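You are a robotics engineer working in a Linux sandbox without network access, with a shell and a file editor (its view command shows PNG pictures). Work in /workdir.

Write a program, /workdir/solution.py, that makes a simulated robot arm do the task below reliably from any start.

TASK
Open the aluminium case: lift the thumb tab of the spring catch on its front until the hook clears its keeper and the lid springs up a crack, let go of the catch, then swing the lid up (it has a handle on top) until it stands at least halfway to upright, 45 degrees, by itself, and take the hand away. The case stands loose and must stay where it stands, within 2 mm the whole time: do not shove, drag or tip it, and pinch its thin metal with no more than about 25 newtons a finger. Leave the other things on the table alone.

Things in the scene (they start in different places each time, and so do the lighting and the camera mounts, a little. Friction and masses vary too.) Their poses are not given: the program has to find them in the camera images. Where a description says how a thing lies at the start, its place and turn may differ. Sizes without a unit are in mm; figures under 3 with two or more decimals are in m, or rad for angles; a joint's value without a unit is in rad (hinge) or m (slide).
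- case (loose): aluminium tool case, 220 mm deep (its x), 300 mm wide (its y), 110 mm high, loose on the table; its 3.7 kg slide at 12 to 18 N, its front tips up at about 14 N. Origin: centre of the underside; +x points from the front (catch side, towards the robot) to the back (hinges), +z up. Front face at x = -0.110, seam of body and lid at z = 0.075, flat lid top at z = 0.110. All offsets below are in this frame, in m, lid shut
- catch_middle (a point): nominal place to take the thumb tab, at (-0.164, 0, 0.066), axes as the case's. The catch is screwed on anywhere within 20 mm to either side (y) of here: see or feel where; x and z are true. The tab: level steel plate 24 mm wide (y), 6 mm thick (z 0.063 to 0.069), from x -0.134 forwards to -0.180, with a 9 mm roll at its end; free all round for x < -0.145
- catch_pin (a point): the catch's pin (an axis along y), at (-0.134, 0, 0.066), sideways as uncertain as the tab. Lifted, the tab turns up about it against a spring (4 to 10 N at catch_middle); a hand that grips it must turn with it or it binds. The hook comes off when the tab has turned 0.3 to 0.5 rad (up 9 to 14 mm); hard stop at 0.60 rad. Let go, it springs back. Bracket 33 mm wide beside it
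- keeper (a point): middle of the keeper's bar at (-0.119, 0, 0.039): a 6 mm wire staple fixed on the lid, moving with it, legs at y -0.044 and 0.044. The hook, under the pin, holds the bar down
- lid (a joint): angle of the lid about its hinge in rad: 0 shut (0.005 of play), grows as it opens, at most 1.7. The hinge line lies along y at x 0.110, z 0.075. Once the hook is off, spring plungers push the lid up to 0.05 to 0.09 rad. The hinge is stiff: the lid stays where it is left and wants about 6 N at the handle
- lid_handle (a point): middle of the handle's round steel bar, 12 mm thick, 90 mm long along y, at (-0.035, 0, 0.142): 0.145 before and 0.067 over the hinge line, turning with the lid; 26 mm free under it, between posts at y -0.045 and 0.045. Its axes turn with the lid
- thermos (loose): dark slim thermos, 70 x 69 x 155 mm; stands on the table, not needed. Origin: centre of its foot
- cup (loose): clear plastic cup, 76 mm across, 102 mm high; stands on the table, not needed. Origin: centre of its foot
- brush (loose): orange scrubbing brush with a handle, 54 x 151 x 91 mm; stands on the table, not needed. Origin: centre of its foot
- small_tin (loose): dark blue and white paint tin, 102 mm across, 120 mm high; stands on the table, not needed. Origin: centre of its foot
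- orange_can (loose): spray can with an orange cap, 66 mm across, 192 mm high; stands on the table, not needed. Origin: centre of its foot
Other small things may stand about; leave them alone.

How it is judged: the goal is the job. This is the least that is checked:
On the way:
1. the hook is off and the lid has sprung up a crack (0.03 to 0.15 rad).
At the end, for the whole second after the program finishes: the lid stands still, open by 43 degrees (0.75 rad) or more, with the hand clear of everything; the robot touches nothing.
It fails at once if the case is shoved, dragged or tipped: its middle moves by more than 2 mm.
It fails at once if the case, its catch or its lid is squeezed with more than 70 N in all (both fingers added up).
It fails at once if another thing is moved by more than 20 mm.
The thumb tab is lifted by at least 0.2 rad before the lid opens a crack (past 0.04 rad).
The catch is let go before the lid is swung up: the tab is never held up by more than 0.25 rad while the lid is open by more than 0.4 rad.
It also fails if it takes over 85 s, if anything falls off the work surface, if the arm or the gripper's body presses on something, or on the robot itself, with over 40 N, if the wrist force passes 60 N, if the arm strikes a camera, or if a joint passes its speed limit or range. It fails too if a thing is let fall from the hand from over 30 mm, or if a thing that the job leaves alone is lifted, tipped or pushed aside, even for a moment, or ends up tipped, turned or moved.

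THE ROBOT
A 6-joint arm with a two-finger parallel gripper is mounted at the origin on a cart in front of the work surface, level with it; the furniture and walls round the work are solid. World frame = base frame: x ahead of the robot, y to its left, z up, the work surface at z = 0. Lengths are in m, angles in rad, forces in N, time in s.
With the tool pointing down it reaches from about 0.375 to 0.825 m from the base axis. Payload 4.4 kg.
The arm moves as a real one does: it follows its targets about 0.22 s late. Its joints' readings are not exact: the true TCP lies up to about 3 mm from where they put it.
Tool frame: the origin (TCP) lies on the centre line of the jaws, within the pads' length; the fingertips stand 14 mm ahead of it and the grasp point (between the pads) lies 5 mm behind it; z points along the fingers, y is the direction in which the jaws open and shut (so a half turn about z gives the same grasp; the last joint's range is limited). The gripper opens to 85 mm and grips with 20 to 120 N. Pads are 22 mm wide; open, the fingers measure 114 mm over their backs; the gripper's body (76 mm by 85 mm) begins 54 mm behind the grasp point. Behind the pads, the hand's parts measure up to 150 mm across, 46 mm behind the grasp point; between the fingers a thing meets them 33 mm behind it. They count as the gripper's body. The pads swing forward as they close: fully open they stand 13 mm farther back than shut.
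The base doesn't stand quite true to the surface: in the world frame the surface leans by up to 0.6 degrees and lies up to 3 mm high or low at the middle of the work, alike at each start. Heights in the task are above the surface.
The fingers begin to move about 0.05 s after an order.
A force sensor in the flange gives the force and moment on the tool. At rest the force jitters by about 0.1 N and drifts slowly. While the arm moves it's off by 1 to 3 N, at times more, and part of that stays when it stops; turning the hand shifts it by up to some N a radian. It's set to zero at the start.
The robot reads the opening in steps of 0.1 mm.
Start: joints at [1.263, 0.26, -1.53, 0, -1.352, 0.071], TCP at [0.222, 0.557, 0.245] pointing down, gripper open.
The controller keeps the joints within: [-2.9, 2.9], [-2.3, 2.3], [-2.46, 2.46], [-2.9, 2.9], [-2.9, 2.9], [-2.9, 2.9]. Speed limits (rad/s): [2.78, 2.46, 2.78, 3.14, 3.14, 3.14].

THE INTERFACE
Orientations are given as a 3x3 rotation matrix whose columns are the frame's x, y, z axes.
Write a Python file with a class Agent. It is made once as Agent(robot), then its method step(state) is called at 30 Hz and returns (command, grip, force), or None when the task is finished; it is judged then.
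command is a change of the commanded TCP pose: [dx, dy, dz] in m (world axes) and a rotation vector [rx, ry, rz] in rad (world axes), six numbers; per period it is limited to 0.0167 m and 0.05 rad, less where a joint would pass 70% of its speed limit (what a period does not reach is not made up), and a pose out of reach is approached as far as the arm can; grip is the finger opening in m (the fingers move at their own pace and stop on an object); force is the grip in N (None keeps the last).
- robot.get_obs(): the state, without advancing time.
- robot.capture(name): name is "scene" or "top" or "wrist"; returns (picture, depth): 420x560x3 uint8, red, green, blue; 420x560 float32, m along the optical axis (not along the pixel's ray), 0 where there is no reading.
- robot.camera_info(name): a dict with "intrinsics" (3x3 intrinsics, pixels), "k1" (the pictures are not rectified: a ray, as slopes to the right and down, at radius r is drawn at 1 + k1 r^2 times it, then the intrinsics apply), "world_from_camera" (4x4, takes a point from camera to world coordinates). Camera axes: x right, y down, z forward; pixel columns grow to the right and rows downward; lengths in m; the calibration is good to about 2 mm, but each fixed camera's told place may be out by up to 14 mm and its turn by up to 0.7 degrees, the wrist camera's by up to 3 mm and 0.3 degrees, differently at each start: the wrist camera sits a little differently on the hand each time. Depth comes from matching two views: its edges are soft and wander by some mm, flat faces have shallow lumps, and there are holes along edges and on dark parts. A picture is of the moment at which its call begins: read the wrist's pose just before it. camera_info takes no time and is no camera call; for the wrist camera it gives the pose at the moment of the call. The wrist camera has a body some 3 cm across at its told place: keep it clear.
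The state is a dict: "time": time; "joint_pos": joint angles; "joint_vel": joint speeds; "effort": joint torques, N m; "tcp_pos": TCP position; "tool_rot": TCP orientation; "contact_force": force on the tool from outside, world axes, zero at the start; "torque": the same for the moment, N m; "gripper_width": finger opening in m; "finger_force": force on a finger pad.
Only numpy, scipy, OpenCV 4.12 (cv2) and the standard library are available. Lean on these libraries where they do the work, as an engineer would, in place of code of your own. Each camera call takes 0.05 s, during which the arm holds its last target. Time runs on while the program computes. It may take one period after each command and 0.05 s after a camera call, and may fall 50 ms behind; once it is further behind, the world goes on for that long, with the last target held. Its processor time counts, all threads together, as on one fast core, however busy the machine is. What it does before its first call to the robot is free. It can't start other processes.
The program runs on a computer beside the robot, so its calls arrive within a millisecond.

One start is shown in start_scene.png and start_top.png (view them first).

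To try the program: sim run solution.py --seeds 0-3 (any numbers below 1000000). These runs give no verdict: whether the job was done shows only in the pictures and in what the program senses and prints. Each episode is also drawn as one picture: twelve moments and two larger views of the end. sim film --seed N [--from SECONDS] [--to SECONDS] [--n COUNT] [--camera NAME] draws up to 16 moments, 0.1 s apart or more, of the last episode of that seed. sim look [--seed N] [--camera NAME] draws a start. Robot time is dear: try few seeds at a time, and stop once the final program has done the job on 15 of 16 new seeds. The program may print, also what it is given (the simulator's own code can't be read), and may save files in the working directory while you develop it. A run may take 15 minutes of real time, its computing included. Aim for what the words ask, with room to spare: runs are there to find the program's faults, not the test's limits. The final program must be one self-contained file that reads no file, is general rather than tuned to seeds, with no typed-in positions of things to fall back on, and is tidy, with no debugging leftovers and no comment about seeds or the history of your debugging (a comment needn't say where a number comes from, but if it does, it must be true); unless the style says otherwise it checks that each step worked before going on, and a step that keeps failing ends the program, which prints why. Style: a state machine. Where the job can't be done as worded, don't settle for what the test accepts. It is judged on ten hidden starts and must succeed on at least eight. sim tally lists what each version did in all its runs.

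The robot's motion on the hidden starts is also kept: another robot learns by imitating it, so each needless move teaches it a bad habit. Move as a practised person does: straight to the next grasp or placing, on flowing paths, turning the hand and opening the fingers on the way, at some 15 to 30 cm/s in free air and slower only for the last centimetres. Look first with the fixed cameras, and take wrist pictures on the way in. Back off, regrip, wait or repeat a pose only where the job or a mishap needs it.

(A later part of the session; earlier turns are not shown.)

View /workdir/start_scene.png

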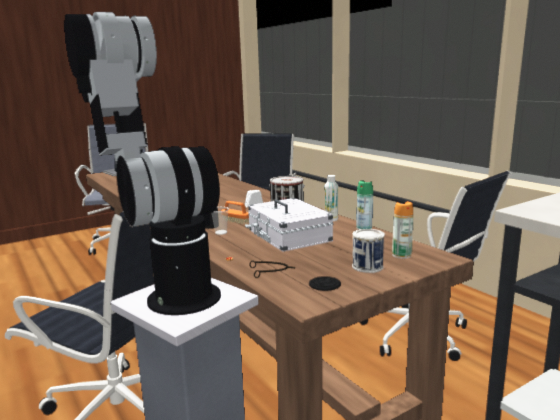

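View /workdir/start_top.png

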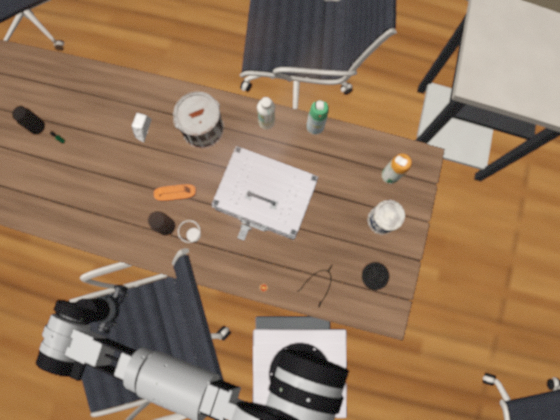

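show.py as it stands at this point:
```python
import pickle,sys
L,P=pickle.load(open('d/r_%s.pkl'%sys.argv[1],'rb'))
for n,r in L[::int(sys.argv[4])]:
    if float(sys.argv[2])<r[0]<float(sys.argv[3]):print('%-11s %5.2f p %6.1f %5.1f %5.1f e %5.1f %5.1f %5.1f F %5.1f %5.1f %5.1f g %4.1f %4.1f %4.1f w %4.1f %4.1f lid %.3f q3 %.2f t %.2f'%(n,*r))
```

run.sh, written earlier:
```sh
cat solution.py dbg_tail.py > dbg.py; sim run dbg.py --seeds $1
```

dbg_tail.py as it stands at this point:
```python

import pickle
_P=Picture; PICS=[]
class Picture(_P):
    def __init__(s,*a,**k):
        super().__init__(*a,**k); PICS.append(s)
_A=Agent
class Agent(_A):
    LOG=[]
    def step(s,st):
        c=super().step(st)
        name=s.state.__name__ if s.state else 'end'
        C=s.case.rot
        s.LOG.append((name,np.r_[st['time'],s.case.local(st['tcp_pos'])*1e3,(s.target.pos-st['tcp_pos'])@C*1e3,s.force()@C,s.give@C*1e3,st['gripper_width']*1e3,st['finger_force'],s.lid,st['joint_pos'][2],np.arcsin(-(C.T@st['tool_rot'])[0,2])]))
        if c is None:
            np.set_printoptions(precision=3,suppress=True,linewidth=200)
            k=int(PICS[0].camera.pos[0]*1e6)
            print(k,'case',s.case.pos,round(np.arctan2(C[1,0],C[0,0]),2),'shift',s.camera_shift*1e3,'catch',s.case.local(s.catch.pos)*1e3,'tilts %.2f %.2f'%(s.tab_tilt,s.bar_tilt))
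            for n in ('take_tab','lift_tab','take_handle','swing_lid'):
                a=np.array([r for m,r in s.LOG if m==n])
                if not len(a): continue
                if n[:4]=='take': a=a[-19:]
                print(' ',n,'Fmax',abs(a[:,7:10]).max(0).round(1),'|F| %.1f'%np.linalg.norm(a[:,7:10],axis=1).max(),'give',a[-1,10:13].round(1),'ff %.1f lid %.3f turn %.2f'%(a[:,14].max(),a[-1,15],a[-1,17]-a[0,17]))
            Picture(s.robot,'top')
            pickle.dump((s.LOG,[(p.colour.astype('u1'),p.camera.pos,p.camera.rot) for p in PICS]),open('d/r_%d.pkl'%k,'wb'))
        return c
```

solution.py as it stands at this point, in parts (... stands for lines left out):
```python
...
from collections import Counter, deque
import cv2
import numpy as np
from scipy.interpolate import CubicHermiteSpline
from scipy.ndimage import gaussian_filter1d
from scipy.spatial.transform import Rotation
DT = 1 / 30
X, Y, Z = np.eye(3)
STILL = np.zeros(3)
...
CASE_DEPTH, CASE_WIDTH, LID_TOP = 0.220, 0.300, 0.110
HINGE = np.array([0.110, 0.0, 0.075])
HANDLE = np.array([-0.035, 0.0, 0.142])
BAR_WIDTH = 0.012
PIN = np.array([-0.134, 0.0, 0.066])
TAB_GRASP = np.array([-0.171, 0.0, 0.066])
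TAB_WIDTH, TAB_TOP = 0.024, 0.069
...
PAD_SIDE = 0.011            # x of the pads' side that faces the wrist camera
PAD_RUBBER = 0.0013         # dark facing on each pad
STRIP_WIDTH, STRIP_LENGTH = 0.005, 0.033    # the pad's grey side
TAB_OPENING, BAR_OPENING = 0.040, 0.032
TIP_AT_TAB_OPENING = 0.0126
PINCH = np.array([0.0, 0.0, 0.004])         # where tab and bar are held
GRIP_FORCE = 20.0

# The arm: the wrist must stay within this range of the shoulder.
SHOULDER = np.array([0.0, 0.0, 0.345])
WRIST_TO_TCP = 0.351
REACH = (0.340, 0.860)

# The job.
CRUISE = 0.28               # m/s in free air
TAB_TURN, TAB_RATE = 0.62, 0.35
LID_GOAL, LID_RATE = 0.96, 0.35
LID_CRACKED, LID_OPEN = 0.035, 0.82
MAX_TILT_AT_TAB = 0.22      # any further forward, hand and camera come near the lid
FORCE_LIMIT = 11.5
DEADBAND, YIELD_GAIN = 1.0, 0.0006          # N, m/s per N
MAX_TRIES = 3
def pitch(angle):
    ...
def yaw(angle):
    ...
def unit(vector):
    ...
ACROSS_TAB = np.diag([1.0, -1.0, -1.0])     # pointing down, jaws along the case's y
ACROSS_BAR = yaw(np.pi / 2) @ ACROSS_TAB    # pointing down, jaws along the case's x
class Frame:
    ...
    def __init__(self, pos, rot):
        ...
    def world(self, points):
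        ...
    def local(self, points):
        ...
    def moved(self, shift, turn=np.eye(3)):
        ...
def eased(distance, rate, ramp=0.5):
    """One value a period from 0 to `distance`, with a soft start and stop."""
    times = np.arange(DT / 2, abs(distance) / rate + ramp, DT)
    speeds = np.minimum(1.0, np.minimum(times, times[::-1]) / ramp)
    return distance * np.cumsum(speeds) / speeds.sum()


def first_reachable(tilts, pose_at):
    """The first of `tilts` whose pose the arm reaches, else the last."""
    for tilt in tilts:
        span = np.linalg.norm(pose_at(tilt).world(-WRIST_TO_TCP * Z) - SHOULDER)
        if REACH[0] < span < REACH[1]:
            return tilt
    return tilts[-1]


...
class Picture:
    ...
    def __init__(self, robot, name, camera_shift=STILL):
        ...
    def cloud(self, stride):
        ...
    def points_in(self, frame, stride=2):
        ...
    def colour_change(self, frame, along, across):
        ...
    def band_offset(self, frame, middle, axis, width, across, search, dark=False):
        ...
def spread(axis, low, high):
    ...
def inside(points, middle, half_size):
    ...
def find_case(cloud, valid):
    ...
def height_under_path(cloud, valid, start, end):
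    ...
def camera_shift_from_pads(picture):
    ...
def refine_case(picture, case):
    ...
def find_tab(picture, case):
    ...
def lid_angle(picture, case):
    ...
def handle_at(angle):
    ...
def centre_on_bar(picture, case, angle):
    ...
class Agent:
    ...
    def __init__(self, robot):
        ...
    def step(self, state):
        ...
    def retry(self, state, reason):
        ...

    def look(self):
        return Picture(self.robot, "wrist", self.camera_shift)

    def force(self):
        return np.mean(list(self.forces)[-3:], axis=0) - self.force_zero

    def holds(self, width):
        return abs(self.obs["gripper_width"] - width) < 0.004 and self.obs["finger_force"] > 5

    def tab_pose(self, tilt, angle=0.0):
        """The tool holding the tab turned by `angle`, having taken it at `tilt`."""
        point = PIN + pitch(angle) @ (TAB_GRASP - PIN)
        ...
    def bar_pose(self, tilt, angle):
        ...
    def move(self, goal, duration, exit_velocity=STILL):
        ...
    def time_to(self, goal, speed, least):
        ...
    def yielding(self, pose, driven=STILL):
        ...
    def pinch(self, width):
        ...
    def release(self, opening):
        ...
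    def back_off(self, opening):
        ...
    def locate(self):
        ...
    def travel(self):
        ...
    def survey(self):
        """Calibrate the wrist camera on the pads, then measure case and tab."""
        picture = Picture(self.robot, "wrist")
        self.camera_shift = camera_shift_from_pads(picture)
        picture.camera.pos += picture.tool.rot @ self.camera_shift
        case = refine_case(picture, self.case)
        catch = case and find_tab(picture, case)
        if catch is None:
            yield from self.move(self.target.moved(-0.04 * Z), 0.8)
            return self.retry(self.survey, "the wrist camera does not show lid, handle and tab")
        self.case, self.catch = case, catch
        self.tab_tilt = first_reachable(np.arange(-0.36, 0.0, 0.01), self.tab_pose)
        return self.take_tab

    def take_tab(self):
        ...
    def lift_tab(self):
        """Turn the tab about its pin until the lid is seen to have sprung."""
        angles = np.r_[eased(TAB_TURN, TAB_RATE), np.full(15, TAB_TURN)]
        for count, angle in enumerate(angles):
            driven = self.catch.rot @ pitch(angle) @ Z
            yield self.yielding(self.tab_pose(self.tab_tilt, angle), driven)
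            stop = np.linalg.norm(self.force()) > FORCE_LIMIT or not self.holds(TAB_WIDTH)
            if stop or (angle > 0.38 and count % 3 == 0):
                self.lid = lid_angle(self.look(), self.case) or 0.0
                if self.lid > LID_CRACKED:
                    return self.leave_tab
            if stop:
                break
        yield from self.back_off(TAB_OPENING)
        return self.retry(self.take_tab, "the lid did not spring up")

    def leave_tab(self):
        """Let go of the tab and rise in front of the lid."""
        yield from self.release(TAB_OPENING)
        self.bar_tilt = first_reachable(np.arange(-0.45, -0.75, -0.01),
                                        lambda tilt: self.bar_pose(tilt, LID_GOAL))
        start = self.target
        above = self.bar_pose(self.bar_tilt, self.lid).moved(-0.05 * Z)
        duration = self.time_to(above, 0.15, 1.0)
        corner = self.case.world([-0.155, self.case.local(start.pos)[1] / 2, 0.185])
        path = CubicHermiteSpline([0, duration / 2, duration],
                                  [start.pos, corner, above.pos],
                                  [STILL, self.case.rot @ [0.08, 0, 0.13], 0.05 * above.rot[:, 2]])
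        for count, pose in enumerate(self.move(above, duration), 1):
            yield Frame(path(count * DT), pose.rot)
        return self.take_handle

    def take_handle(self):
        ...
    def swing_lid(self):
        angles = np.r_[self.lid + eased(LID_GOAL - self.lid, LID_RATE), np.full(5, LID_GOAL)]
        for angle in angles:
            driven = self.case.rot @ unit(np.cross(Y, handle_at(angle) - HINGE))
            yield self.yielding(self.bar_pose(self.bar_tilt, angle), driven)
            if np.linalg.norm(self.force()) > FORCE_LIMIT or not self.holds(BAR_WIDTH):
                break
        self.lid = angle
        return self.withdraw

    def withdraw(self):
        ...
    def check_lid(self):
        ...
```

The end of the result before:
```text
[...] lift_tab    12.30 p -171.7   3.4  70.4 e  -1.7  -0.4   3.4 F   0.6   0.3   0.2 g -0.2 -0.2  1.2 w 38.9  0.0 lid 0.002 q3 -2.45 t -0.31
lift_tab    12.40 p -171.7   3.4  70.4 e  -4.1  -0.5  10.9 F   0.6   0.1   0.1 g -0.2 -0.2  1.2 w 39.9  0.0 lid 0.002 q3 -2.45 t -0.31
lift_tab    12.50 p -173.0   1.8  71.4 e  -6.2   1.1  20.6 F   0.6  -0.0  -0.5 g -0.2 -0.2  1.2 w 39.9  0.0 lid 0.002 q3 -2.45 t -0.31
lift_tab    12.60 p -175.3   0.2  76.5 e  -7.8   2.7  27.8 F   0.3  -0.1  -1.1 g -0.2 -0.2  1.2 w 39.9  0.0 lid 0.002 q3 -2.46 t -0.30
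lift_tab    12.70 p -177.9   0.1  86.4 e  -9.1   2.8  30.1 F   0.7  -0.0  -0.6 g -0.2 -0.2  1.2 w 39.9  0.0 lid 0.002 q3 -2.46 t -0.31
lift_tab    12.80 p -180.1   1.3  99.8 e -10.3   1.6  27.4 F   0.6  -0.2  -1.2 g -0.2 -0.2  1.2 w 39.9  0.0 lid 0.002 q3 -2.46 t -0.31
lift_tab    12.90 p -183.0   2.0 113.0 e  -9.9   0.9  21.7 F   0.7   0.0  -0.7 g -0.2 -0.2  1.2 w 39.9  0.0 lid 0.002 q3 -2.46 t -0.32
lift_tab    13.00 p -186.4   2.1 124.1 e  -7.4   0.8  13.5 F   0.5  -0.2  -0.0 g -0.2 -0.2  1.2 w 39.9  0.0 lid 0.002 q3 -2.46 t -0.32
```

```bash
cd /workdir; python3 - <<'E'
s=open('solution.py').read()
a=s.index('# The arm: the wrist');b=s.index('# The job.')
s=s[:a]+'''# The arm.
SHOULDER_HEIGHT, SHOULDER_OFFSET = 0.3451, 0.0211
UPPER_ARM, FOREARM = 0.3758, 0.5142
WRIST_OFFSET, WRIST_TO_TCP = 0.0638, 0.3512
ELBOW_RANGE = (0.55, 2.42)  # clear of the stretched arm and of the joint's limit

'''+s[b:]
a=s.index('def first_reachable');b=s.index('# ------')
s=s[:a]+'''def elbow_bend(tool):
    """How far the elbow is bent with the tool at this pose."""
    wrist = tool.world(-WRIST_TO_TCP * Z) - SHOULDER_HEIGHT * Z
    wrist_axis = unit(np.cross(Z, wrist))
    for _ in range(4):
        x, y, z = wrist + WRIST_OFFSET * wrist_axis
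        out = np.sqrt(x ** 2 + y ** 2 - SHOULDER_OFFSET ** 2)
        cosine = (out ** 2 + z ** 2 - UPPER_ARM ** 2 - FOREARM ** 2) / (2 * UPPER_ARM * FOREARM)
        bend = np.arccos(np.clip(cosine, -1, 1))
        slope = np.arctan2(out, z) + np.arctan2(UPPER_ARM * np.sin(bend),
                                                FOREARM + UPPER_ARM * np.cos(bend))
        forearm = yaw(np.arctan2(y, x) - np.arctan2(SHOULDER_OFFSET, out)) @ pitch(slope) @ Z
        wrist_axis = unit(np.cross(forearm, tool.rot[:, 2]))
    return bend


def first_reachable(tilts, pose_at):
    """The first of `tilts` whose pose the arm reaches with ease, else the last."""
    for tilt in tilts:
        if ELBOW_RANGE[0] < elbow_bend(pose_at(tilt)) < ELBOW_RANGE[1]:
            return tilt
    return tilts[-1]


'''+s[b:]
s=s.replace('np.arange(-0.36, 0.0, 0.01)','np.arange(-0.36, 0.0, 0.02)').replace('-0.75, -0.01)','-0.75, -0.02)')
s=s.replace('''            stop = np.linalg.norm(self.force()) > FORCE_LIMIT or''','''            stop = self.overloaded() or''').replace('if np.linalg.norm(self.force()) > FORCE_LIMIT or','if self.overloaded() or')
s=s.replace('''    def holds(self''','''    def overloaded(self):
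        """Whether the hand is close to sliding the case or lifting its front."""
        force = self.force()
        return max(np.hypot(*force[:2]), -force[2]) > FORCE_LIMIT

    def holds(self''')
open('solution.py','w').write(s)
s=open('dbg_tail.py').read()
s=s.replace('''    def step(s,st):''','''    ref=None
    def look(s):
        p=super().look()
        if s.ref is None: s.ref=(p,s.case)
        return p
    def check_lid(s):
        n=yield from super().check_lid()
        return n or s.measure
    def measure(s):
        p,case=s.ref
        s.opening=TAB_OPENING
        yield from s.move(Frame(s.target.pos+[-.03,0,.05],case.rot@ACROSS_BAR),.6)
        yield from s.move(Frame(case.world([-.13,0,.35]),p.tool.rot),1.4)
        yield from s.move(p.tool,1.2)
        yield from s.move(p.tool,.5)
        q=s.look();ims=[]
        xs,ys=np.meshgrid(np.arange(-.21,-.10,.0002),np.arange(-.13,.13,.0002),indexing='ij')
        def rect(p,fr,z):
            c=p.camera.local(fr.world(np.stack([xs,ys,xs*0+z],-1)));u=c[...,:2]/c[...,2:];u*=1+p.k1*(u**2).sum(-1,keepdims=True)
            return cv2.remap(p.colour,(u*p.focal+p.centre).astype('f4'),None,1)
        a,b=rect(p,s.catch,.069),rect(q,s.catch,.069)
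        m=cv2.matchTemplate(b[100:360,540:760],a[130:330,570:730],cv2.TM_CCOEFF_NORMED);_,v,_,l=cv2.minMaxLoc(m)
        print('  MOVED at tab: x %.1f y %.1f mm (%.2f)'%((l[1]-30)*.2,(l[0]-30)*.2,v))
    def step(s,st):''')
open('dbg_tail.py','w').write(s)
import pickle,glob,solution as S
log=pickle.load(open(glob.glob('d/q_*')[0],'rb'))[0]
print([round(S.elbow_bend(S.Frame(l[0]['tcp_pos'],l[0]['tool_rot']))+l[0]['joint_pos'][2],3).item() for l in log[::30]])
E
sh run.sh 4; python3 show.py 291488 4.4 15.5 3
```

```text
[0.0, 0.0, 0.0, 0.0, 0.0, 0.0, 0.0, 0.0, 0.0, 0.0, 0.0, 0.0, 0.0, 0.0, 0.0, 0.0, 0.0, 0.018, 0.016, 0.027]
seed 4: ran (15.95 s)
  peaks (forces smoothed over 0.04 s; joint_speed as a share of its limit): {'wrist_N': 26.79, 'joint_speed': 0.22}
  printed:
    Trying again: the lid did not spring up.
    Trying again: the lid did not spring up.
    Giving up: the lid did not spring up.
    291488 case [ 0.598  0.064 -0.003] -0.12 shift [1.378 0.385 0.868] catch [-0.     2.597 -0.293] tilts -0.26 0.00
      take_tab Fmax [3.4 1.9 4. ] |F| 5.6 give [-0.3  0.2  0.4] ff 20.4 lid 0.002 turn 0.00
      lift_tab Fmax [14.9 13.6 23.5] |F| 25.4 give [-0.6  0.7  0.4] ff 22.1 lid 0.002 turn 0.05
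seed 4 drawn, picture: /workdir/pics/film_9_4.png
1 run
take_tab     4.45 p -172.4   3.2  73.0 e   0.3  -0.1  -3.4 F  -0.2   4.1  -0.6 g  0.0  0.0  0.0 w 39.9  0.0 lid 0.000 q3 -2.40 t -0.26
take_tab     4.55 p -172.2   3.2  71.3 e   0.2  -0.1  -1.7 F  -0.1   4.0  -0.9 g  0.0  0.0  0.0 w 34.1  0.0 lid 0.000 q3 -2.40 t -0.26
take_tab     4.65 p -172.0   3.4  70.8 e  -0.0  -0.3  -1.2 F   0.0   0.1   0.1 g  0.0  0.0  0.0 w 32.0  0.0 lid 0.000 q3 -2.40 t -0.26
take_tab     4.75 p -171.7   3.5  70.8 e  -0.3  -0.4  -1.2 F   0.2  -0.1   0.0 g  0.0  0.0  0.0 w 30.6  0.0 lid 0.000 q3 -2.40 t -0.26
take_tab     4.85 p -171.6   3.6  70.8 e  -0.4  -0.5  -1.2 F   0.2  -0.2   0.5 g  0.0  0.0  0.0 w 28.5  0.0 lid 0.000 q3 -2.40 t -0.26
take_tab     4.95 p -171.6   3.6  70.8 e  -0.4  -0.5  -1.2 F   0.3  -0.1   0.4 g  0.0  0.0  0.0 w 26.3  0.0 lid 0.000 q3 -2.40 t -0.26
take_tab     5.05 p -171.6   3.6  70.8 e  -0.4  -0.5  -1.2 F   0.1  -0.7   0.6 g  0.0  0.0  0.0 w 24.3  0.9 lid 0.000 q3 -2.41 t -0.26
take_tab     5.15 p -171.7   3.4  70.6 e  -0.4  -0.5  -0.8 F  -2.5  -3.4   6.5 g -0.1 -0.1  0.2 w 23.4 20.5 lid 0.000 q3 -2.41 t -0.26
take_tab     5.25 p -171.7   3.4  70.5 e  -0.5  -0.5  -0.0 F  -1.4  -1.1  12.7 g -0.2 -0.2  0.8 w 23.4 21.0 lid 0.000 q3 -2.41 t -0.26
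lift_tab     5.35 p -171.7   3.4  70.5 e  -0.5  -0.5   0.3 F  -1.3  -0.8  14.3 g -0.2 -0.3  1.1 w 23.4 21.0 lid 0.000 q3 -2.41 t -0.26
lift_tab     5.45 p -171.7   3.4  70.5 e  -0.5  -0.6   0.6 F  -1.2  -0.5  14.1 g -0.2 -0.3  1.1 w 23.4 21.0 lid 0.000 q3 -2.41 t -0.26
lift_tab     5.55 p -171.6   3.1  70.4 e  -0.7  -0.2   1.2 F  -4.0   3.4  14.6 g -0.4 -0.2  1.1 w 23.4 21.2 lid 0.000 q3 -2.41 t -0.26
lift_tab     5.70 p -171.9   2.7  70.1 e  -0.5   0.3   1.8 F  -3.6  13.6  19.0 g -0.5 -0.1  1.1 w 23.4 21.5 lid 0.002 q3 -2.40 t -0.26
lift_tab     5.80 p -173.4   1.3  69.8 e   0.7   1.8   3.4 F   1.6   1.6   1.0 g -0.5 -0.1  1.1 w 34.3  0.0 lid 0.002 q3 -2.39 t -0.24
lift_tab     5.90 p -174.4   0.8  69.0 e   0.2   2.2  10.6 F   0.6  -0.5   0.3 g -0.5 -0.1  1.1 w 39.9  0.0 lid 0.002 q3 -2.38 t -0.23
lift_tab     6.00 p -175.3   0.8  69.8 e  -1.2   2.2  19.8 F   0.2  -0.3  -0.2 g -0.5 -0.1  1.1 w 39.9  0.0 lid 0.002 q3 -2.38 t -0.23
lift_tab     6.10 p -177.2  -0.0  72.8 e  -2.1   3.0  29.0 F   0.7   0.1  -1.0 g -0.5 -0.1  1.1 w 39.9  0.0 lid 0.002 q3 -2.38 t -0.22
lift_tab     6.20 p -178.6  -0.8  81.2 e  -3.7   3.8  33.2 F   0.4   0.2  -1.0 g -0.5 -0.1  1.1 w 39.9  0.0 lid 0.002 q3 -2.37 t -0.22
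lift_tab     6.30 p -179.0   0.0  94.9 e  -5.9   3.0  31.1 F  -0.1  -0.8  -0.4 g -0.5 -0.1  1.1 w 39.9  0.0 lid 0.002 q3 -2.37 t -0.22
lift_tab     6.40 p -179.8   1.4 110.0 e  -7.3   1.6  25.0 F  -0.1  -0.4   0.1 g -0.5 -0.1  1.1 w 39.9  0.0 lid 0.002 q3 -2.37 t -0.23
lift_tab     6.50 p -181.5   2.2 123.2 e  -6.7   0.9  16.5 F  -0.3  -0.6  -0.7 g -0.5 -0.1  1.1 w 39.9  0.0 lid 0.002 q3 -2.37 t -0.24
take_tab     6.60 p -183.5   2.7 133.3 e  -4.3   0.3   6.6 F   0.5   0.2   0.3 g -0.5 -0.1  1.1 w 39.9  0.0 lid 0.002 q3 -2.36 t -0.24
take_tab     6.70 p -185.0   3.4 139.2 e  -0.4  -0.3  -2.6 F   0.7  -0.7  -0.0 g -0.5 -0.1  1.1 w 39.9  0.0 lid 0.002 q3 -2.36 t -0.24
take_tab     6.80 p -185.6   3.8 140.5 e   3.9  -0.7  -9.7 F   0.7   0.1   0.3 g -0.5 -0.1  1.1 w 39.9  0.0 lid 0.002 q3 -2.36 t -0.24
take_tab     6.90 p -186.0   3.7 139.4 e   8.4  -0.5 -16.2 F   0.8  -0.4   0.1 g -0.5 -0.1  1.1 w 39.9  0.0 lid 0.002 q3 -2.36 t -0.23
take_tab     7.00 p -181.8   6.1 136.6 e   7.6  -2.9 -21.6 F   0.4  -0.4   0.4 g -0.5 -0.1  1.1 w 39.9  0.0 lid 0.002 q3 -2.36 t -0.24
take_tab     7.10 p -176.2   7.3 131.3 e   4.0  -4.0 -24.3 F  -0.1  -0.5   0.8 g -0.5 -0.1  1.1 w 39.9  0.0 lid 0.002 q3 -2.36 t -0.25
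take_tab     7.25 p -174.2   6.4 115.8 e   2.4  -3.1 -16.0 F   0.7  -0.1   0.3 g -0.5 -0.1  1.1 w 39.9  0.0 lid 0.002 q3 -2.37 t -0.25
take_tab     7.35 p -175.0   4.2 106.4 e   3.4  -1.0 -13.2 F   0.6  -0.0   0.1 g -0.5 -0.1  1.1 w 39.9  0.0 lid 0.002 q3 -2.38 t -0.25
take_tab     7.45 p -173.5   3.7 101.1 e   2.0  -0.5 -14.2 F  -0.3  -0.4  -0.4 g -0.5 -0.1  1.1 w 39.9  0.0 lid 0.002 q3 -2.38 t -0.26
take_tab     7.55 p -171.5   4.1  97.1 e  -0.1  -1.0 -15.6 F  -0.5  -0.4   0.5 g -0.5 -0.1  1.1 w 39.9  0.0 lid 0.002 q3 -2.39 t -0.26
take_tab     7.65 p -170.7   4.2  91.9 e  -1.0  -1.1 -15.0 F   0.0  -0.0   0.2 g -0.5 -0.1  1.1 w 39.9  0.0 lid 0.002 q3 -2.39 t -0.26
take_tab     7.75 p -171.1   3.8  85.6 e  -0.7  -0.7 -12.2 F   0.5  -0.1   0.3 g -0.5 -0.1  1.1 w 39.9  0.0 lid 0.002 q3 -2.39 t -0.26
take_tab     7.85 p -171.9   3.3  79.6 e  -0.1  -0.2  -8.8 F   0.9  -0.2   0.2 g -0.5 -0.1  1.1 w 39.9  0.0 lid 0.002 q3 -2.40 t -0.26
take_tab     7.95 p -172.3   3.1  75.2 e   0.3   0.0  -5.4 F   0.7   0.7   0.2 g -0.5 -0.1  1.1 w 39.9  0.0 lid 0.002 q3 -2.40 t -0.26
take_tab     8.05 p -172.3   3.1  72.4 e   0.3   0.0  -2.7 F   0.2   0.3   0.1 g -0.5 -0.1  1.1 w 39.9  0.0 lid 0.002 q3 -2.40 t -0.26
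take_tab     8.15 p -172.2   3.1  71.1 e   0.1  -0.0  -1.4 F   0.2  -0.2  -0.2 g -0.5 -0.1  1.1 w 32.3  0.0 lid 0.002 q3 -2.40 t -0.26
take_tab     8.25 p -171.9   3.3  70.8 e  -0.2  -0.2  -1.2 F   0.2   0.3   0.1 g  0.0  0.0  0.0 w 32.0  0.0 lid 0.002 q3 -2.40 t -0.26
take_tab     8.35 p -171.6   3.5  70.8 e  -0.4  -0.4  -1.2 F  -0.0   0.5   0.2 g  0.0  0.0  0.0 w 29.9  0.0 lid 0.002 q3 -2.40 t -0.26
take_tab     8.45 p -171.5   3.5  70.9 e  -0.5  -0.4  -1.2 F   0.2   0.3   0.1 g  0.0  0.0  0.0 w 27.7  0.0 lid 0.002 q3 -2.40 t -0.26
take_tab     8.55 p -171.6   3.5  70.8 e  -0.5  -0.4  -1.2 F  -0.1   0.4   0.2 g  0.0  0.0  0.0 w 25.7  0.0 lid 0.002 q3 -2.40 t -0.26
take_tab     8.65 p -171.6   3.4  70.8 e  -0.4  -0.3  -1.1 F  -0.4  -1.0   1.1 g -0.0 -0.0  0.0 w 23.7  9.4 lid 0.002 q3 -2.41 t -0.26
take_tab     8.75 p -171.6   3.4  70.6 e  -0.5  -0.4  -0.7 F  -2.2  -1.4   7.7 g -0.1 -0.1  0.3 w 23.4 20.8 lid 0.002 q3 -2.41 t -0.26
take_tab     8.85 p -171.7   3.3  70.5 e  -0.5  -0.3   0.1 F  -1.4   0.3  13.2 g -0.2 -0.1  0.9 w 23.4 21.2 lid 0.002 q3 -2.40 t -0.26
lift_tab     8.95 p -171.7   3.3  70.5 e  -0.5  -0.3   0.2 F  -1.3   0.5  14.1 g -0.2 -0.1  0.9 w 23.4 21.2 lid 0.002 q3 -2.40 t -0.26
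lift_tab     9.05 p -171.7   3.3  70.5 e  -0.5  -0.3   0.6 F  -1.5   0.4  13.9 g -0.2 -0.1  0.9 w 23.4 21.2 lid 0.002 q3 -2.40 t -0.26
lift_tab     9.15 p -171.6   3.1  70.4 e  -0.6  -0.1   1.3 F  -2.2   2.2  15.0 g -0.3 -0.0  0.9 w 23.4 21.4 lid 0.002 q3 -2.40 t -0.26
lift_tab     9.25 p -171.9   2.9  70.0 e  -0.3   0.6   2.7 F   1.4   9.6  23.5 g -0.4  0.4  0.9 w 23.4 21.9 lid 0.002 q3 -2.40 t -0.26
lift_tab     9.40 p -172.3   2.6  71.0 e   0.2   1.1   2.1 F  11.7   8.3   7.8 g -0.4  0.5  0.9 w 23.4 19.9 lid 0.002 q3 -2.38 t -0.23
lift_tab     9.50 p -173.2   1.5  70.4 e   0.9   2.1   4.0 F   0.3   0.1   0.5 g -0.4  0.5  0.9 w 34.3  0.0 lid 0.002 q3 -2.36 t -0.21
lift_tab     9.60 p -174.0   1.4  69.6 e   0.5   2.2  11.2 F   0.2  -0.7   0.7 g -0.4  0.5  0.9 w 39.9  0.0 lid 0.002 q3 -2.35 t -0.20
lift_tab     9.70 p -175.0   1.5  70.6 e  -0.5   2.1  20.2 F   0.8  -0.3   0.4 g -0.4  0.5  0.9 w 39.9  0.0 lid 0.002 q3 -2.34 t -0.19
lift_tab     9.80 p -176.9   1.0  74.1 e  -1.0   2.6  29.0 F   0.3  -0.8  -0.2 g -0.4  0.5  0.9 w 39.9  0.0 lid 0.002 q3 -2.34 t -0.19
lift_tab     9.90 p -177.8   0.7  83.0 e  -2.6   3.0  32.8 F  -0.5  -0.7  -0.3 g -0.4  0.5  0.9 w 39.9  0.0 lid 0.002 q3 -2.34 t -0.19
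lift_tab    10.00 p -177.7   1.0  96.9 e  -5.1   2.6  30.7 F  -0.0  -1.4   0.0 g -0.4  0.5  0.9 w 39.9  0.0 lid 0.002 q3 -2.33 t -0.19
lift_tab    10.10 p -177.9   2.1 112.0 e  -6.6   1.6  24.7 F  -0.4  -0.5  -0.2 g -0.4  0.5  0.9 w 39.9  0.0 lid 0.002 q3 -2.33 t -0.20
lift_tab    10.20 p -179.3   2.7 125.2 e  -6.2   0.9  16.2 F   0.2   0.2   0.7 g -0.4  0.5  0.9 w 39.9  0.0 lid 0.002 q3 -2.33 t -0.20
take_tab    10.30 p -181.1   3.4 135.1 e  -4.1   0.2   6.3 F  -0.3  -0.1   0.2 g -0.4  0.5  0.9 w 39.9  0.0 lid 0.002 q3 -2.32 t -0.20
take_tab    10.40 p -182.4   4.1 140.8 e  -0.7  -0.5  -2.8 F  -0.6  -0.5   0.5 g -0.4  0.5  0.9 w 39.9  0.0 lid 0.002 q3 -2.32 t -0.20
take_tab    10.50 p -183.1   4.7 141.9 e   3.0  -1.2 -10.2 F  -0.8  -0.8   0.7 g -0.4  0.5  0.9 w 39.9  0.0 lid 0.002 q3 -2.32 t -0.20
take_tab    10.60 p -182.4   6.0 142.1 e   5.7  -2.5 -18.3 F  -0.6  -0.4   0.3 g -0.4  0.5  0.9 w 39.9  0.0 lid 0.002 q3 -2.32 t -0.21
take_tab    10.70 p -176.6   7.2 140.3 e   2.8  -3.8 -25.1 F   0.0  -0.8   0.6 g -0.4  0.5  0.9 w 39.9  0.0 lid 0.002 q3 -2.33 t -0.23
take_tab    10.80 p -175.4   5.9 131.6 e   3.2  -2.6 -24.5 F   0.3  -1.1   0.7 g -0.4  0.5  0.9 w 39.9  0.0 lid 0.002 q3 -2.34 t -0.24
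take_tab    10.95 p -174.1   4.4 117.1 e   2.2  -1.2 -17.2 F   0.0  -0.3   0.4 g -0.4  0.5  0.9 w 39.9  0.0 lid 0.002 q3 -2.37 t -0.25
take_tab    11.05 p -173.1   3.9 109.6 e   1.5  -0.8 -16.5 F   0.1  -0.1   0.7 g -0.4  0.5  0.9 w 39.9  0.0 lid 0.002 q3 -2.38 t -0.25
take_tab    11.15 p -172.0   4.0 103.6 e   0.4  -0.9 -16.7 F  -0.4  -0.2   0.9 g -0.4  0.5  0.9 w 39.9  0.0 lid 0.002 q3 -2.38 t -0.26
take_tab    11.25 p -171.3   4.1  97.5 e  -0.4  -1.2 -16.1 F  -0.4  -0.5   0.5 g -0.4  0.5  0.9 w 39.9  0.0 lid 0.002 q3 -2.39 t -0.26
take_tab    11.35 p -171.4   3.9  91.0 e  -0.4  -1.1 -14.1 F  -0.6  -0.5   0.3 g -0.4  0.5  0.9 w 39.9  0.0 lid 0.002 q3 -2.39 t -0.26
take_tab    11.45 p -171.8   3.7  84.7 e  -0.0  -0.9 -11.4 F  -0.6   0.4   0.3 g -0.4  0.5  0.9 w 39.9  0.0 lid 0.002 q3 -2.40 t -0.26
take_tab    11.55 p -172.2   3.4  79.4 e   0.2  -0.8  -8.6 F   0.1   0.0  -0.4 g -0.4  0.5  0.9 w 39.9  0.0 lid 0.002 q3 -2.40 t -0.26
take_tab    11.65 p -172.3   3.4  75.4 e   0.3  -0.8  -5.7 F   0.0  -0.3  -0.2 g -0.4  0.5  0.9 w 39.9  0.0 lid 0.002 q3 -2.40 t -0.26
take_tab    11.75 p -172.3   3.4  72.7 e   0.3  -0.8  -3.1 F   0.5  -0.2   0.2 g -0.4  0.5  0.9 w 39.9  0.0 lid 0.002 q3 -2.40 t -0.26
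take_tab    11.85 p -172.3   3.4  71.1 e   0.3  -0.8  -1.6 F   0.3  -0.4   0.4 g -0.4  0.5  0.9 w 32.3  0.0 lid 0.002 q3 -2.40 t -0.26
take_tab    11.95 p -172.2   3.5  70.7 e   0.1  -0.9  -1.1 F  -0.1  -0.4   0.6 g -0.4  0.5  0.9 w 32.0  0.0 lid 0.002 q3 -2.41 t -0.26
take_tab    12.05 p -171.9   3.7  70.7 e  -0.1  -1.1  -1.1 F   0.2  -0.3   0.6 g -0.4  0.5  0.9 w 32.0  0.0 lid 0.002 q3 -2.41 t -0.26
take_tab    12.15 p -171.8   3.7  70.7 e  -0.2  -1.1  -1.2 F   0.4  -0.3   0.2 g -0.4  0.5  0.9 w 32.0  0.0 lid 0.002 q3 -2.41 t -0.26
take_tab    12.25 p -171.8   3.7  70.7 e  -0.2  -1.1  -1.1 F   0.5   0.0   0.3 g -0.4  0.5  0.9 w 32.0  0.0 lid 0.002 q3 -2.41 t -0.26
take_tab    12.35 p -171.9   3.7  70.7 e  -0.2  -1.1  -1.1 F   0.2   0.0   0.4 g -0.4  0.5  0.9 w 32.0  0.0 lid 0.002 q3 -2.41 t -0.26
take_tab    12.45 p -171.9   3.6  70.5 e  -0.1  -1.0  -1.0 F   0.3  -0.2   0.4 g -0.4  0.5  0.9 w 32.0  0.0 lid 0.002 q3 -2.41 t -0.26
take_tab    12.55 p -172.0   3.3  70.2 e   0.0  -0.7  -0.6 F   0.4   0.1  -0.0 g -0.4  0.5  0.9 w 32.0  0.0 lid 0.002 q3 -2.41 t -0.26
take_tab    12.65 p -172.1   2.9  69.9 e   0.0  -0.3  -0.4 F  -0.2   0.2   0.2 g  0.0  0.0  0.0 w 31.4  0.0 lid 0.002 q3 -2.41 t -0.26
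take_tab    12.75 p -172.1   2.8  69.9 e   0.0  -0.2  -0.3 F  -0.4   0.0   0.5 g  0.0  0.0  0.0 w 29.1  0.0 lid 0.002 q3 -2.41 t -0.26
take_tab    12.85 p -172.1   2.8  69.9 e   0.0  -0.2  -0.3 F  -0.4  -0.0   0.6 g  0.0  0.0  0.0 w 27.1  0.0 lid 0.002 q3 -2.41 t -0.26
take_tab    12.95 p -172.1   2.8  69.9 e   0.0  -0.2  -0.3 F  -0.5  -0.1   0.5 g  0.0  0.0  0.0 w 24.9  0.0 lid 0.002 q3 -2.41 t -0.26
take_tab    13.05 p -172.1   2.8  69.9 e  -0.0  -0.1  -0.3 F  -2.1   1.3   2.5 g -0.0  0.0  0.0 w 23.4 20.4 lid 0.002 q3 -2.41 t -0.26
take_tab    13.15 p -172.1   2.8  69.9 e  -0.2  -0.1  -0.1 F  -3.4   1.6   3.9 g -0.2  0.1  0.2 w 23.4 20.4 lid 0.002 q3 -2.41 t -0.26
lift_tab    13.25 p -172.1   2.8  69.9 e  -0.3   0.0   0.0 F  -3.2   1.6   3.9 g -0.4  0.2  0.4 w 23.4 20.4 lid 0.002 q3 -2.41 t -0.26
lift_tab    13.35 p -172.1   2.8  69.9 e  -0.4   0.1   0.3 F  -3.4   1.7   4.1 g -0.5  0.3  0.4 w 23.4 20.4 lid 0.002 q3 -2.41 t -0.26
lift_tab    13.45 p -172.1   2.8  69.9 e  -0.5   0.2   0.8 F  -3.5   1.7   3.9 g -0.7  0.3  0.4 w 23.4 20.4 lid 0.002 q3 -2.41 t -0.26
lift_tab    13.55 p -172.1   2.5  69.7 e  -0.5   0.5   1.7 F  -2.5   3.8   5.8 g -0.8  0.5  0.4 w 23.4 20.9 lid 0.002 q3 -2.41 t -0.26
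lift_tab    13.65 p -172.4   2.4  69.7 e   0.0   0.9   2.3 F  14.4   8.4  11.4 g -0.6  0.7  0.4 w 23.4 20.2 lid 0.002 q3 -2.40 t -0.25
lift_tab    13.80 p -173.7   1.4  70.2 e   1.2   1.9   2.2 F   3.8   1.1  -0.6 g -0.6  0.7  0.4 w 29.4  0.0 lid 0.002 q3 -2.37 t -0.23
lift_tab    13.90 p -174.1   1.2  69.4 e   0.7   2.1   7.7 F   0.1   0.0   0.1 g -0.6  0.7  0.4 w 39.9  0.0 lid 0.002 q3 -2.36 t -0.21
lift_tab    14.00 p -174.8   1.3  69.7 e  -0.5   2.0  16.5 F   0.2   0.1   0.3 g -0.6  0.7  0.4 w 39.9  0.0 lid 0.002 q3 -2.36 t -0.20
lift_tab    14.10 p -176.7   0.8  71.6 e  -1.0   2.5  26.2 F  -0.0  -0.2  -0.1 g -0.6  0.7  0.4 w 39.9  0.0 lid 0.002 q3 -2.35 t -0.20
lift_tab    14.20 p -178.3   0.1  78.2 e  -2.1   3.2  32.4 F  -0.1  -0.2  -0.5 g -0.6  0.7  0.4 w 39.9  0.0 lid 0.002 q3 -2.35 t -0.19
lift_tab    14.30 p -178.4   0.2  90.7 e  -4.5   3.1  32.2 F  -0.9  -0.3  -0.6 g -0.6  0.7  0.4 w 39.9  0.0 lid 0.002 q3 -2.35 t -0.20
lift_tab    14.40 p -178.5   1.4 105.8 e  -6.5   1.9  27.1 F  -0.1  -0.7  -0.3 g -0.6  0.7  0.4 w 39.9  0.0 lid 0.002 q3 -2.34 t -0.21
lift_tab    14.50 p -179.7   2.3 119.9 e  -6.6   1.0  19.4 F  -0.4  -1.0   1.1 g -0.6  0.7  0.4 w 39.9  0.0 lid 0.002 q3 -2.34 t -0.21
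end         14.60 p -181.4   2.8 131.1 e  -5.1   0.5   9.5 F  -0.3  -1.1   0.9 g -0.6  0.7  0.4 w 39.9  0.0 lid 0.002 q3 -2.34 t -0.21
```

```bash
cd /workdir; cat > kin.py <<'E'
AXES=np.array([Z,Y,-Y,Z,-Y,Z]); LINKS=np.array([[0,.0211,.3451],[0,0,.3758],[0,0,.5142],[0,-.0638,0],[0,0,.3512],[0,0,0]])
def fk(q):
    p=np.zeros(3);R=np.eye(3);ax=[];og=[]
    for a,l,t in zip(AXES,LINKS,Rotation.from_rotvec(AXES*np.array(q)[:,None]).as_matrix()):
        ax.append(R@a);og.append(p);R=R@t;p=p+R@l
    return Frame(p,R*[-1,-1,1]),np.c_[np.cross(ax,p-np.array(og)),ax].T
def ik(T,q):
    for _ in range(3):
        f,J=fk(q);q=q+np.linalg.solve(J,np.r_[T.pos-f.pos,Rotation.from_matrix(T.rot@f.rot.T).as_rotvec()])
    return q
E
cat solution.py kin.py > id.py; cat >> id.py <<'E'
import pickle
_A=Agent
class Agent(_A):
    L=[]
    def step(s,st):
        c=super().step(st);s.L.append(np.r_[st['time'],st['joint_pos'],ik(s.target,np.array(st['joint_pos'])),st['effort']])
        if c is None: np.save('d/id.npy',s.L)
        return c
    def take_tab(s):
        s.catch=s.catch.moved(.06*Z)
        yield from s.move(s.tab_pose(-.22),1.2)
        for rate in (.3,.12):
            for sg in (1,-1):
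                for _ in range(45): yield s.target
                for a in eased(.4,rate): yield s.tab_pose(-.22,a if sg>0 else .4-a)
        for _ in range(90): yield s.target
E
sim run id.py --seeds 4; cat > pl.py <<'E'
import numpy as np,cv2
def plot(t,rows,fn,W=1800,H=190):
    out=[]
    for name,cs in rows:
        im=np.full((H,W,3),255,'u1');m=max(abs(cs[0]).max(),1e-9)*1.1
        for k in range(int(t[0])+1,int(t[-1])+1):
            x=int((k-t[0])/np.ptp(t)*W);cv2.line(im,(x,0),(x,H),(225,)*3);cv2.putText(im,str(k),(x,H-3),0,.4,(0,0,0))
        cv2.line(im,(0,H//2),(W,H//2),(180,)*3);im[-1]=0
        for c,col in zip(cs,[(0,0,255),(0,160,0),(255,0,0)]):cv2.polylines(im,[np.c_[(t-t[0])/np.ptp(t)*W,H/2-c/m*H/2].astype('i4')],False,col,1,16)
        cv2.putText(im,'%s +-%.2f'%(name,m),(5,15),0,.55,(0,0,0));out.append(im)
    cv2.imwrite(fn,np.vstack(out))
if __name__=='__main__':
    L=np.load('d/id.npy');t=L[:,0];k=t>4;rows=[]
    for j in range(6):
        q,c=L[:,1+j],L[:,7+j];e=(np.interp(t-.22,t,c)-q)*1e3;v=np.gradient(c,t);u=np.gradient(q,t);s=abs(e[k]).max()/abs(v[t>5]).max()
        rows.append(('j%d err mrad'%(j+1),[e[k],v[k]*s,u[k]*s]))
    plot(t[k],rows,'a.png')
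E
python3 pl.py
```

View /workdir/a.png

```text
seed 4: ran (25.43 s)
  peaks (forces smoothed over 0.04 s; joint_speed as a share of its limit): {'wrist_N': 0.75, 'joint_speed': 0.22}
seed 4 drawn, picture: /workdir/pics/film_10_4.png
1 run
```

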